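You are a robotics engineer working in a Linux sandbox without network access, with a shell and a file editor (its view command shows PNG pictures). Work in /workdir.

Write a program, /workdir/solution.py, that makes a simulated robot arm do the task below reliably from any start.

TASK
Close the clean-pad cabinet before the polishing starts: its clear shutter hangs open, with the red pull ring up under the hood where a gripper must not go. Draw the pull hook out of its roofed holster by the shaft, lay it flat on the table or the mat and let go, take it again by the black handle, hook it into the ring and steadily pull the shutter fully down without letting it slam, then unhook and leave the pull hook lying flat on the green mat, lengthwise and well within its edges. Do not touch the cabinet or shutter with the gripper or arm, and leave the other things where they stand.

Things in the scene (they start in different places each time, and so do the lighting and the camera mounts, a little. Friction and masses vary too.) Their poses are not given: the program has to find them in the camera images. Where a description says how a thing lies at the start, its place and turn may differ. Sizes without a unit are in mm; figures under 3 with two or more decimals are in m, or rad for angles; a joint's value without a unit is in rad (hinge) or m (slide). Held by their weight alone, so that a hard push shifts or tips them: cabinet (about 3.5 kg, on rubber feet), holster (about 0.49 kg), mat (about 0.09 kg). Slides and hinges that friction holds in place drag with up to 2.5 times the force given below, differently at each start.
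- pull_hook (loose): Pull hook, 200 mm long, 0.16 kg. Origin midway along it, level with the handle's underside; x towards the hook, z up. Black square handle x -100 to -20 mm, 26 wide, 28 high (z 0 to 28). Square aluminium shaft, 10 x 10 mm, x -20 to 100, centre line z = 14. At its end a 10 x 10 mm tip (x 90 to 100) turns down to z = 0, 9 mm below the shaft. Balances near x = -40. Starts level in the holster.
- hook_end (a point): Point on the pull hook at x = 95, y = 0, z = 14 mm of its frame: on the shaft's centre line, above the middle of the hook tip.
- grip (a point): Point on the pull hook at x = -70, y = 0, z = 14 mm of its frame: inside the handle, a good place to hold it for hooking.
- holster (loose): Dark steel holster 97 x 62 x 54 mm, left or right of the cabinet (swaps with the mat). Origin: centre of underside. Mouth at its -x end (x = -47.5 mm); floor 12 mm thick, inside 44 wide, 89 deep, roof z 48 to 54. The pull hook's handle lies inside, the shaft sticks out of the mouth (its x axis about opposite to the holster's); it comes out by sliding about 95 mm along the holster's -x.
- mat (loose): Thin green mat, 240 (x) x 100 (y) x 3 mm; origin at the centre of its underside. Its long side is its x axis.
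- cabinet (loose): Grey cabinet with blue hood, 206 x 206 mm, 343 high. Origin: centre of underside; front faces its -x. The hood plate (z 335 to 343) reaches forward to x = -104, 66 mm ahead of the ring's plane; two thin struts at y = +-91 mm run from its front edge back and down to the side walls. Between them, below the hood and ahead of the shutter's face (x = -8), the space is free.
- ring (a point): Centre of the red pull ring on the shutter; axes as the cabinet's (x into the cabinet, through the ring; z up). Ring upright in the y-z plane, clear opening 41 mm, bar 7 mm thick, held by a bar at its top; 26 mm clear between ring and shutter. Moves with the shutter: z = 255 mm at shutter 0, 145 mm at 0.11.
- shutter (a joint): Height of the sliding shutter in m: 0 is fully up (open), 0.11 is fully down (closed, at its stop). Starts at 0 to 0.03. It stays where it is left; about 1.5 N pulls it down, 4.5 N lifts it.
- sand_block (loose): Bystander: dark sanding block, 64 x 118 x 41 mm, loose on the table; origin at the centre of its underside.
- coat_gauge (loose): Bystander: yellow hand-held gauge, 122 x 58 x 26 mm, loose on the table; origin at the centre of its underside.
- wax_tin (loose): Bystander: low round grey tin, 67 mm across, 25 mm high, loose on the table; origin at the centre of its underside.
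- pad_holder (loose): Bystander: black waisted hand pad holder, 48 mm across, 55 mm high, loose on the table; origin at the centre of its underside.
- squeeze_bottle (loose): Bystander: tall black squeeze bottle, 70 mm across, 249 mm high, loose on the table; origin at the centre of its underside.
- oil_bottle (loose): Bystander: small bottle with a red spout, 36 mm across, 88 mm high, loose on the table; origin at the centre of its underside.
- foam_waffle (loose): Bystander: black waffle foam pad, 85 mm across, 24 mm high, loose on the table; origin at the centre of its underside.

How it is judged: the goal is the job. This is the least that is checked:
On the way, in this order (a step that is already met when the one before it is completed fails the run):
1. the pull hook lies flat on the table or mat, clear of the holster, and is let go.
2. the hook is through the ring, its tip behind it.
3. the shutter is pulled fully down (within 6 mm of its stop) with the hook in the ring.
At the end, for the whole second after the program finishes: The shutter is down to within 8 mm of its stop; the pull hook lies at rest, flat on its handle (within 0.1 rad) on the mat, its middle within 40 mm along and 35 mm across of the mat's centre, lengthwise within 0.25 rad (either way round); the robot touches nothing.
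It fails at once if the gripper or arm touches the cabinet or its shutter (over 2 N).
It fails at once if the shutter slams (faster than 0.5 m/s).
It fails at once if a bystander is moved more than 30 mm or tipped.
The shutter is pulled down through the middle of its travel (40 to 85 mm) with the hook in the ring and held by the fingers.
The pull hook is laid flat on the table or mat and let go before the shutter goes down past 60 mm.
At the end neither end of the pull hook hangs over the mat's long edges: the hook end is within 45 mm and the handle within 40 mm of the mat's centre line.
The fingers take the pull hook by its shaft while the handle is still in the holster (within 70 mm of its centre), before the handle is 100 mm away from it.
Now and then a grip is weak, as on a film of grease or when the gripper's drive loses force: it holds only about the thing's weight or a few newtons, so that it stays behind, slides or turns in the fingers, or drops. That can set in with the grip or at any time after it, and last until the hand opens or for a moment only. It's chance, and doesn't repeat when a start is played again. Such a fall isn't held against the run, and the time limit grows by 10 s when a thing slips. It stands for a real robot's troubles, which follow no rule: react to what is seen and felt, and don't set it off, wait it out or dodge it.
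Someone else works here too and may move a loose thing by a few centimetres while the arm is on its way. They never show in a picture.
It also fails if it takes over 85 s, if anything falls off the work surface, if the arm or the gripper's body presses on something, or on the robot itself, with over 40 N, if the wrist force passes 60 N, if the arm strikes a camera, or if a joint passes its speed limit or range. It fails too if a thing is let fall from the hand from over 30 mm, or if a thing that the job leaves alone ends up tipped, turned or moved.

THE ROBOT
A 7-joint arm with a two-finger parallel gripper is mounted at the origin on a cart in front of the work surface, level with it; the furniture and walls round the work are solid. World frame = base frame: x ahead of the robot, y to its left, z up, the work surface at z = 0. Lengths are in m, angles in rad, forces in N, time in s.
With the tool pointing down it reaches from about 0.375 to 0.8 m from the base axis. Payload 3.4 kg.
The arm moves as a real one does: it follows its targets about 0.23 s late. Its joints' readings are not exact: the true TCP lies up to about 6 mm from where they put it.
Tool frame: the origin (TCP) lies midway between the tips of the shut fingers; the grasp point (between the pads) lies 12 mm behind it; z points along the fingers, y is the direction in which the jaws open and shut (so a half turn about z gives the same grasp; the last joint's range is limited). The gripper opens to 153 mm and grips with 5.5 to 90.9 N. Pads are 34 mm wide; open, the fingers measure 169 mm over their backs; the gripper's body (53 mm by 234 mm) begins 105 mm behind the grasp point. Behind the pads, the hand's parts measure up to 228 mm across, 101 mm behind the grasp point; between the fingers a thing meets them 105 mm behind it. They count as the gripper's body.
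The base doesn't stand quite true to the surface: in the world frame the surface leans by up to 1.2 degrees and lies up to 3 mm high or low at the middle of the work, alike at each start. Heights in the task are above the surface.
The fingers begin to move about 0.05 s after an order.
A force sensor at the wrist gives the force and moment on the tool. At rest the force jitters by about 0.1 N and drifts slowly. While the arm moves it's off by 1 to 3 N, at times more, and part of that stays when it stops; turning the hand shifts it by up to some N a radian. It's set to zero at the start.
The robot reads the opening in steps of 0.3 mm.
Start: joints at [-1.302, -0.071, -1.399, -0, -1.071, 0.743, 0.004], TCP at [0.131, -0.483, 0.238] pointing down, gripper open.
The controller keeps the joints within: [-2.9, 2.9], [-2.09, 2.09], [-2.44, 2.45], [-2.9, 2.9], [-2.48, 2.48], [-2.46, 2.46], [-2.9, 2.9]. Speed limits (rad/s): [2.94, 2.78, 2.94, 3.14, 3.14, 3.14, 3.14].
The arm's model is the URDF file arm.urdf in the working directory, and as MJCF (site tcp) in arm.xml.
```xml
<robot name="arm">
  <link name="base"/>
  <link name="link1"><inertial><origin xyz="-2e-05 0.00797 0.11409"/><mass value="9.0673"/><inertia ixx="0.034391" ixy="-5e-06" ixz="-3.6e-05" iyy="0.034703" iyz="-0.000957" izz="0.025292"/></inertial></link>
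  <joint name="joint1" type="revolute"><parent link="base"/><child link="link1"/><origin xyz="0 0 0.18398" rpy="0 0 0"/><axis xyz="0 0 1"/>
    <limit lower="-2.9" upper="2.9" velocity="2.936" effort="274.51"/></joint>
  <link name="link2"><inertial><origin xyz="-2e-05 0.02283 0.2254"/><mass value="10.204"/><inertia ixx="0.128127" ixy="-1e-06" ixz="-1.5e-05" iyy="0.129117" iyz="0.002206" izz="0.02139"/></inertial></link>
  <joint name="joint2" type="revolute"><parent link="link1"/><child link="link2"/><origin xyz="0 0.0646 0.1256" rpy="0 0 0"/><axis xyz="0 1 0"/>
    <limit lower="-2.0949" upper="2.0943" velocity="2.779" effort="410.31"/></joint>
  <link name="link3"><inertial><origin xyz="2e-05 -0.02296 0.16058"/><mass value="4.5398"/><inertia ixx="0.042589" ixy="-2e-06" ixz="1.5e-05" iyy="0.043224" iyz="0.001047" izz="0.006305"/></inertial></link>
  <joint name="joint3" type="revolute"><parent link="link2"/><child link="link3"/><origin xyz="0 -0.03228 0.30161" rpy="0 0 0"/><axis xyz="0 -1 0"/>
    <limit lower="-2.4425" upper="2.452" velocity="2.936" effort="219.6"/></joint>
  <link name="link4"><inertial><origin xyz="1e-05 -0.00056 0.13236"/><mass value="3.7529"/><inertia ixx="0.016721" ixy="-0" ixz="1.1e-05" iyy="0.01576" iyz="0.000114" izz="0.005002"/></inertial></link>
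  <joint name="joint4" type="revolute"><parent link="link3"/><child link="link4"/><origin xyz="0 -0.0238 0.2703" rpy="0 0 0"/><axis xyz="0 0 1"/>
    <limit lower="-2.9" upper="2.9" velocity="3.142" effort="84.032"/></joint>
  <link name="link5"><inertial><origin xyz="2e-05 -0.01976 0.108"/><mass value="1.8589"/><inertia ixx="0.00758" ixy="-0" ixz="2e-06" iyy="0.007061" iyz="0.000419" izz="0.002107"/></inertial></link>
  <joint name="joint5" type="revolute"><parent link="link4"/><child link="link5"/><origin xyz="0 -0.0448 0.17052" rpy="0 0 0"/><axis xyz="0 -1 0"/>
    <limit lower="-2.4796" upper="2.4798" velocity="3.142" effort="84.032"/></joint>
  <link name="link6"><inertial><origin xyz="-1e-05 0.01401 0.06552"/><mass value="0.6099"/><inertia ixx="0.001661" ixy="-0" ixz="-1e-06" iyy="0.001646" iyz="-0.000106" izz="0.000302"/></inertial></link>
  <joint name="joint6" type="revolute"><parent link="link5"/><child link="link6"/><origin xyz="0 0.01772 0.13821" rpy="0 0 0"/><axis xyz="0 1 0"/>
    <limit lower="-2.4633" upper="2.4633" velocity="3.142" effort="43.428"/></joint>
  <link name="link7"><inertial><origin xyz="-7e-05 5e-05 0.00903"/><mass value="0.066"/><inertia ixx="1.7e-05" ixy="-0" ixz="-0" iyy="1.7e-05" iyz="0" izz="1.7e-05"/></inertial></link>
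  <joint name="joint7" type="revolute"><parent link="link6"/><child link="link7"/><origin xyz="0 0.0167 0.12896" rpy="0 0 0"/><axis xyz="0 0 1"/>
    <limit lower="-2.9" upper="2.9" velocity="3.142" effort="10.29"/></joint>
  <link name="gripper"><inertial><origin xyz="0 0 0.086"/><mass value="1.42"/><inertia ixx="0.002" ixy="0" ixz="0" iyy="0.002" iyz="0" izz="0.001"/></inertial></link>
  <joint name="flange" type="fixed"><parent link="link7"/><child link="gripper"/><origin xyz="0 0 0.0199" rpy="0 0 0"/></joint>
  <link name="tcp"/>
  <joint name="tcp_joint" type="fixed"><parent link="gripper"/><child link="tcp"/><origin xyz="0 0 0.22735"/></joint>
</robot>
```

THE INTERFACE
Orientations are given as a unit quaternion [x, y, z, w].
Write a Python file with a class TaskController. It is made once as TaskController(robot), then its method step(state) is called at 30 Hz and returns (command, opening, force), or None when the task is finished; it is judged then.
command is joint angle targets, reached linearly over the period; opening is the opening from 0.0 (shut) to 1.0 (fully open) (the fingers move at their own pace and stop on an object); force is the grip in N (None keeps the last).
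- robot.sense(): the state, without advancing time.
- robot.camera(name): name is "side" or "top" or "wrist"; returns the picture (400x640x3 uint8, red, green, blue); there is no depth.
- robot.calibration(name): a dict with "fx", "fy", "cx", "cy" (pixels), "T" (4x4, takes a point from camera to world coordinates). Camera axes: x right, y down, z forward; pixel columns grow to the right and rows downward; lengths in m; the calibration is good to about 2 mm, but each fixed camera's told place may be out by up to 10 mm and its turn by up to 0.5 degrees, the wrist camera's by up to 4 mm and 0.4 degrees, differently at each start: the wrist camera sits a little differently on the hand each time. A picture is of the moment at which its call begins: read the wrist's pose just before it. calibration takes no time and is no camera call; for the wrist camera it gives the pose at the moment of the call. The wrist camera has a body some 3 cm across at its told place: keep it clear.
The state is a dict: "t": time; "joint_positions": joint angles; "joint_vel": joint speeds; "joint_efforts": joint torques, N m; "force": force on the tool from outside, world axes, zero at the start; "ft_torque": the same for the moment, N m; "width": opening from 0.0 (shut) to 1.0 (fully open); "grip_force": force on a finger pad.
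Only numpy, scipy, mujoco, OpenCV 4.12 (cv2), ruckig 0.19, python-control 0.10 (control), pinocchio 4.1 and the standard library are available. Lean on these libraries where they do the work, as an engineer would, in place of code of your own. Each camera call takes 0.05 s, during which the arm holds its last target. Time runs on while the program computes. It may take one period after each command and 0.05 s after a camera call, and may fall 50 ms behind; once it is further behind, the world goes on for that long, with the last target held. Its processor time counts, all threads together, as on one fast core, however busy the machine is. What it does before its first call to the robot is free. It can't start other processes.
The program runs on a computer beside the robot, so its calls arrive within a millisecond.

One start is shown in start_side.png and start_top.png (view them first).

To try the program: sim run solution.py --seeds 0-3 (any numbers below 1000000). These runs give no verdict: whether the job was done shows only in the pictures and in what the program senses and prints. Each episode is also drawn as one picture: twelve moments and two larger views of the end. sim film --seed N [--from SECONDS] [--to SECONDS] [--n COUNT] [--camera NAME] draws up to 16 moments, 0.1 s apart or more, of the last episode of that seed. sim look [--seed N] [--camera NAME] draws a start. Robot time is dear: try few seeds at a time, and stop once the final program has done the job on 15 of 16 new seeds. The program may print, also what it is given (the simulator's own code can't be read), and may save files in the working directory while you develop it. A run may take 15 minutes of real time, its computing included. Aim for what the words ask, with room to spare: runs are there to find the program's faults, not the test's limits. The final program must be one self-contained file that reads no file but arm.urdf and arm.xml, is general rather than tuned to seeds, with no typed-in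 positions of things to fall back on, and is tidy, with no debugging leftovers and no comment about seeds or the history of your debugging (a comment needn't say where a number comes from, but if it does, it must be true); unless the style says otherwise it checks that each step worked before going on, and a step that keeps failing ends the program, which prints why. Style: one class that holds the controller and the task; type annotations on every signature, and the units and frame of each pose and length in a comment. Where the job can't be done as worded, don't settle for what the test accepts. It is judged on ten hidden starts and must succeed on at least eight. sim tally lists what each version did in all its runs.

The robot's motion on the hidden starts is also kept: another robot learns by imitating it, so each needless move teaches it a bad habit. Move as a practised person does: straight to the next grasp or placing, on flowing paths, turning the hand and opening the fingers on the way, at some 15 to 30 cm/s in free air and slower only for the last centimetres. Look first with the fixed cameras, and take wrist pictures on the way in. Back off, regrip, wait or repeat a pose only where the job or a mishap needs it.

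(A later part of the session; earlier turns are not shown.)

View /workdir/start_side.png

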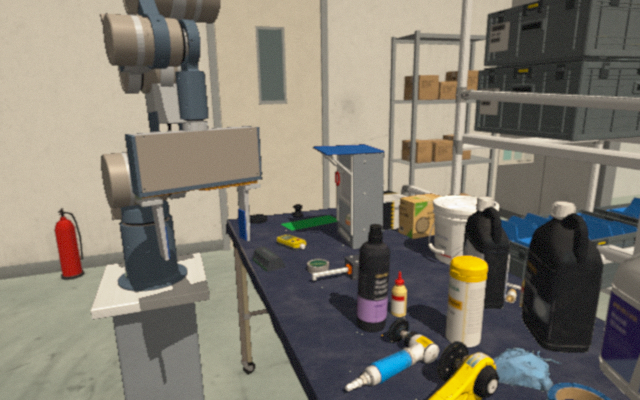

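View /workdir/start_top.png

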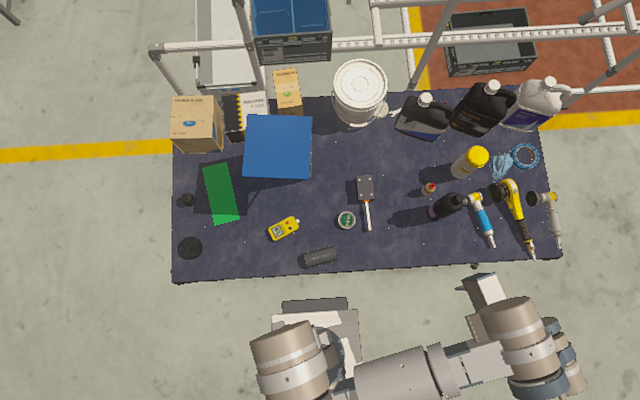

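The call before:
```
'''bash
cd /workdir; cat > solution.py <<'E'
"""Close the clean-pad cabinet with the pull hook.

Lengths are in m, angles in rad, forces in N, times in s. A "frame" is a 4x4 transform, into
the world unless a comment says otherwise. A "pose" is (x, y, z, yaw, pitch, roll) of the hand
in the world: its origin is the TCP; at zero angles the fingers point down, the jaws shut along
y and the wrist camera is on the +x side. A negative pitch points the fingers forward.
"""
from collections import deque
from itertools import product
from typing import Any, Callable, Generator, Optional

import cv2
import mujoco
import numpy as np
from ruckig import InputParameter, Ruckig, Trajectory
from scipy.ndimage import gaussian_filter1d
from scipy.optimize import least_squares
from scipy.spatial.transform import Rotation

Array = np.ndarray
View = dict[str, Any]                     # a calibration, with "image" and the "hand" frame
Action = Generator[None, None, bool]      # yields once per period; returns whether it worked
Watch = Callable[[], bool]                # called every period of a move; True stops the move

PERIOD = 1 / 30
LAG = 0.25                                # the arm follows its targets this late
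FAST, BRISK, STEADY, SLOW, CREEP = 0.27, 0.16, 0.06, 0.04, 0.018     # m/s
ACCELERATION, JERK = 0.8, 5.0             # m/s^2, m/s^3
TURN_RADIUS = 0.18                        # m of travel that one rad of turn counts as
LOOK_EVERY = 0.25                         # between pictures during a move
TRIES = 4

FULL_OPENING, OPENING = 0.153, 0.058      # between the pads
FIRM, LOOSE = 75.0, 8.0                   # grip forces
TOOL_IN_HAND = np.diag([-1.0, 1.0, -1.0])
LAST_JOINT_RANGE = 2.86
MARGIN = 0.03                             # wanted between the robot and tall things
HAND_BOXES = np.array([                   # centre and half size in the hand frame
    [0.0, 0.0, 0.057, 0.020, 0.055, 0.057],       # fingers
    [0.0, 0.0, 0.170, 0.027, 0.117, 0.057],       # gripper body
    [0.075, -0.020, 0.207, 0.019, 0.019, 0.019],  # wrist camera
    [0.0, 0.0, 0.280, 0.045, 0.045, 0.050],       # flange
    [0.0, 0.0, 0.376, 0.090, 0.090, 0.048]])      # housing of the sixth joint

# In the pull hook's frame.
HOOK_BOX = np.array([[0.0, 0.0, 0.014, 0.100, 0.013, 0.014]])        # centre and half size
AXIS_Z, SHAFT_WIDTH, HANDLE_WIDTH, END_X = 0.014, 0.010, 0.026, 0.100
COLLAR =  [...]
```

View /workdir/m.png

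```text
0 hook [ 529.4  217.1   12.  -174.6] cab [ 676.7 -113.    -0.   -11.4] sh 15.5 bot [ 581. -479.] g 0.016 [0. 0.] q7 -2.84 cl 120 [31. 62.] [0. 0.] False ms [85.  8.  1.  6.]
1 hook [ 558.1 -341.1   12.   177.8] cab [706.8 -83.6  -0.    4.6] sh 23.7 bot [ 484. -518.] g 0.016 [0. 0.] q7 2.62 cl 31 [123.  59.] [0. 0.] True ms [81.  8.  4.  6.]
2 hook [549.4 211.3  12.  176.3] cab [690.   -2.9  -0.   10. ] sh 11.8 bot [ 581. -488.] g 0.016 [0.25 0.  ] q7 -2.53 cl 54 [28. 92.] [0. 6.] True ms [73.  7.  4.  6.]
3 hook [543.9 257.6  12.  172.8] cab [685.4 -39.1  -0.  -10.2] sh 26.3 bot [ 597. -471.] g 0.016 [0. 0.] q7 -2.56 cl 75 [40. 33.] [0. 0.] False ms [71.  8.  1.  7.]
4 hook [486.6 226.7  12.  172.2] cab [ 628.1 -102.    -0.    -9.4] sh 18.5 bot [ 595. -485.] g 0.016 [0. 0.] q7 -2.55 cl 107 [ 53. 109.] [0. 0.] False ms [67.  7.  1.  7.]
5 hook [ 575.7 -289.8   12.   174.1] cab [695.3 -41.3  -0.   -3. ] sh 4.7 bot [ 501. -458.] g 0.016 [0. 0.] q7 2.77 cl 25 [73. 36.] [0. 0.] True ms [73.  8.  4.  7.]
6 hook [ 505.  -384.8   12.   167.4] cab [685.1 -86.9  -0.   -5. ] sh 13.3 bot [ 595. -501.] g 0.016 [0. 0.] q7 2.7 cl 67 [130.  40.] [0. 0.] False ms [78.  7.  1.  6.]
7 hook [ 552.   227.4   12.  -171.8] cab [685.3  -6.3  -0.   -6.1] sh 24.1 bot [ 418. -463.] g 0.016 [0.25 0.  ] q7 -2.78 cl 47 [29. 53.] [0. 0.] False ms [87.  7.  1.  6.]
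8 hook [ 568.1 -236.9   12.   175.7] cab [688.6  89.7  -0.    6.5] sh 17.5 bot [ 594. -461.] g 0.016 [0. 0.] q7 2.82 cl 74 [80. 64.] [0. 0.] False ms [77.  8.  1.  7.]
9 hook [ 548.6  363.2   12.  -174.2] cab [715.1  24.7  -0.   -8.4] sh 20.4 bot [ 448. -434.] g 0.016 [0. 0.] q7 -2.64 cl 134 [53. 42.] [0. 0.] False ms [83.  8.  1.  7.]
10 hook [ 529.1 -244.6   12.  -172.4] cab [681.3  -6.6  -0.    5.9] sh 21.3 bot [ 479. -512.] g 0.016 [0.25 0.  ] q7 2.36 cl 87 [158.  37.] [0. 0.] False ms [66.  6.  1.  6.]
11 hook [ 483.4 -291.    12.   172.7] cab [627.8 -48.5  -0.  -10.9] sh 13.5 bot [ 562. -500.] g 0.016 [0. 0.] q7 2.72 cl 64 [81. 48.] [0. 0.] False ms [84.  8.  1.  7.]
12 hook [ 454.7 -294.8   12.  -171.2] cab [635.7  47.4  -0.  -10.1] sh 6.0 bot [ 599. -427.] g 0.016 [0. 0.] q7 2.4 cl 82 [122.  57.] [0. 0.] False ms [76.  7.  1.  7.]
13 hook [584.  305.4  12.  169.4] cab [692.5  32.   -0.   -8. ] sh 27.8 bot [ 447. -506.] g 0.016 [0. 0.] q7 -2.46 cl 56 [55. 72.] [0. 0.] True ms [81.  8.  4.  6.]
14 hook [573.8 306.6  12.  167.4] cab [712.   11.2  -0.   -6. ] sh 3.7 bot [ 490. -430.] g 0.016 [0. 0.] q7 -2.41 cl 75 [ 9. 40.] [ 0. 18.] False ms [70.  6.  1.  6.]
15 hook [ 556.  -280.7   12.   176.5] cab [705.9  45.6  -0.  -10.4] sh 5.5 bot [ 561. -444.] g 0.016 [0.5 0. ] q7 2.27 cl 42 [88. 33.] [0. 0.] False ms [71.  7.  1.  7.]
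16 hook [ 499.4 -269.6   12.  -177.2] cab [674.8 -21.8  -0.   -3.3] sh 18.3 bot [ 626. -474.] g 0.016 [0. 0.] q7 2.59 cl 54 [99. 96.] [0. 0.] False ms [73.  7.  1.  6.]
17 hook [ 490.6  324.2   12.  -172. ] cab [659.   22.6  -0.   -3.6] sh 4.9 bot [ 596. -490.] g 0.016 [0. 0.] q7 -2.68 cl 106 [75. 69.] [0. 0.] False ms [82.  7.  1.  6.]
18 hook [ 557.1 -308.1   12.  -179. ] cab [670.5 -17.8  -0.   -9.9] sh 19.1 bot [ 574. -488.] g 0.016 [0.25 0.  ] q7 2.44 cl 35 [53. 42.] [0. 0.] True ms [77.  6.  3.  7.]
19 hook [ 558.8 -253.4   12.   178.4] cab [706.   51.7  -0.   -9.8] sh 13.1 bot [ 440. -469.] g 0.016 [0. 0.] q7 2.74 cl 66 [89. 47.] [0. 0.] True ms [77.  8.  4.  7.]
20 hook [ 518.9 -326.5   12.  -167.2] cab [657.1  -9.6  -0.    0.7] sh -2.3 bot [ 561. -439.] g 0.016 [0.5 0. ] q7 1.75 cl 28 [101.  34.] [0. 0.] True ms [71.  7.  4.  6.]
21 hook [ 574.3 -268.1   12.   169.4] cab [727.2 -23.2  -0.   -9.7] sh 5.4 bot [ 440. -491.] g 0.016 [0.25 0.  ] q7 2.79 cl 73 [85. 47.] [0. 0.] True ms [71.  6.  4.  6.]
22 hook [ 554.1 -304.1   12.  -173.2] cab [694.8 -77.6  -0.    3. ] sh 2.9 bot [ 502. -467.] g 0.016 [0.25 0.22] q7 2.6 cl 31 [158.  45.] [0. 0.] True ms [78.  8.  4.  6.]
23 hook [515.2 227.1  12.  172.3] cab [654.9 -48.8  -0.   -9.4] sh 19.1 bot [ 615. -441.] g 0.016 [0. 0.] q7 -2.57 cl 55 [66. 70.] [0. 0.] False ms [83.  7.  1.  7.]
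24 hook [513.8 338.9  12.  166.8] cab [638.   12.9  -0.    0.4] sh 9.9 bot [ 661. -197.] g 0.016 [0. 0.] q7 -2.31 cl 115 [22. 53.] [  0. -18.] True ms [72.  4.  3.  4.]
25 hook [ 511.2  209.5   12.  -173. ] cab [655.9 -95.   -0.   -2.7] sh 22.6 bot [ 580. -473.] g 0.016 [0. 0.] q7 -2.86 cl 107 [30. 80.] [-12.  18.] False ms [81.  7.  1.  7.]
26 hook [ 566.1 -184.6   12.   172.3] cab [695.5  52.8  -0.    4.5] sh 25.0 bot [ 559. -463.] g 0.016 [0.5 0. ] q7 2.7 cl 114 [117.  42.] [0. 0.] False ms [66.  7.  1.  6.]
27 hook [531.2 273.4  12.  174. ] cab [694.9 -60.   -0.   -3.9] sh 6.6 bot [ 649. -447.] g 0.016 [0. 0.] q7 -2.54 cl 122 [48. 31.] [0. 0.] False ms [69.  7.  1.  6.]
28 hook [ 539.5  253.9   12.  -171.8] cab [700.3   0.7  -0.  -10.5] sh 14.4 bot [ 464. -453.] g 0.016 [0. 0.] q7 -2.83 cl 49 [-20.  56.] [ 0. 18.] False ms [65.  8.  1.  7.]
29 hook [486.5 272.2  12.  178. ] cab [632.    2.9  -0.   -5.1] sh 11.2 bot [ 437. -452.] g 0.016 [0. 0.] q7 -2.58 cl 62 [12. 99.] [ 0. 18.] True ms [64.  6.  3.  6.]
30 hook [ 551.7 -329.6   12.   171.6] cab [665.8 -93.3  -0.    2.5] sh 19.9 bot [ 589. -486.] g 0.016 [0.25 0.  ] q7 2.61 cl 39 [103.  36.] [0. 0.] False ms [70.  8.  1.  7.]
31 hook [587.6 311.4  12.  170.6] cab [726.2 -15.5  -0.   -0.9] sh 9.9 bot [ 601. -488.] g 0.016 [0. 0.] q7 -2.47 cl 119 [52. 38.] [0. 0.] False ms [71.  7.  1.  7.]
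32 hook [ 569.7 -268.8   12.  -178.4] cab [688.2  -9.3  -0.   -4.3] sh 4.9 bot [ 461. -419.] g 0.016 [0.5  0.22] q7 2.65 cl 25 [76. -4.] [0. 0.] True ms [73.  8.  4.  7.]
33 hook [ 471.3 -415.4   12.  -173.2] cab [ 627.2 -100.3   -0.    10.1] sh 16.1 bot [ 422. -508.] g 0.065 [0.5 0. ] q7 1.62 cl -4 [145.  40.] [0. 0.] True ms [71.  8.  4.  7.]
34 hook [ 555.5 -363.3   12.  -169.8] cab [675.4 -57.   -0.    3.3] sh 2.0 bot [ 459. -469.] g 0.016 [-0.25  0.  ] q7 2.48 cl -32 [79. 22.] [0. 0.] True ms [73.  8.  3.  6.]
35 hook [ 524.3  303.3   12.  -179.8] cab [681.   27.9  -0.   -5.9] sh -0.8 bot [ 590. -445.] g 0.016 [0. 0.] q7 -2.6 cl 69 [63. 79.] [0. 0.] False ms [70.  7.  1.  6.]
```

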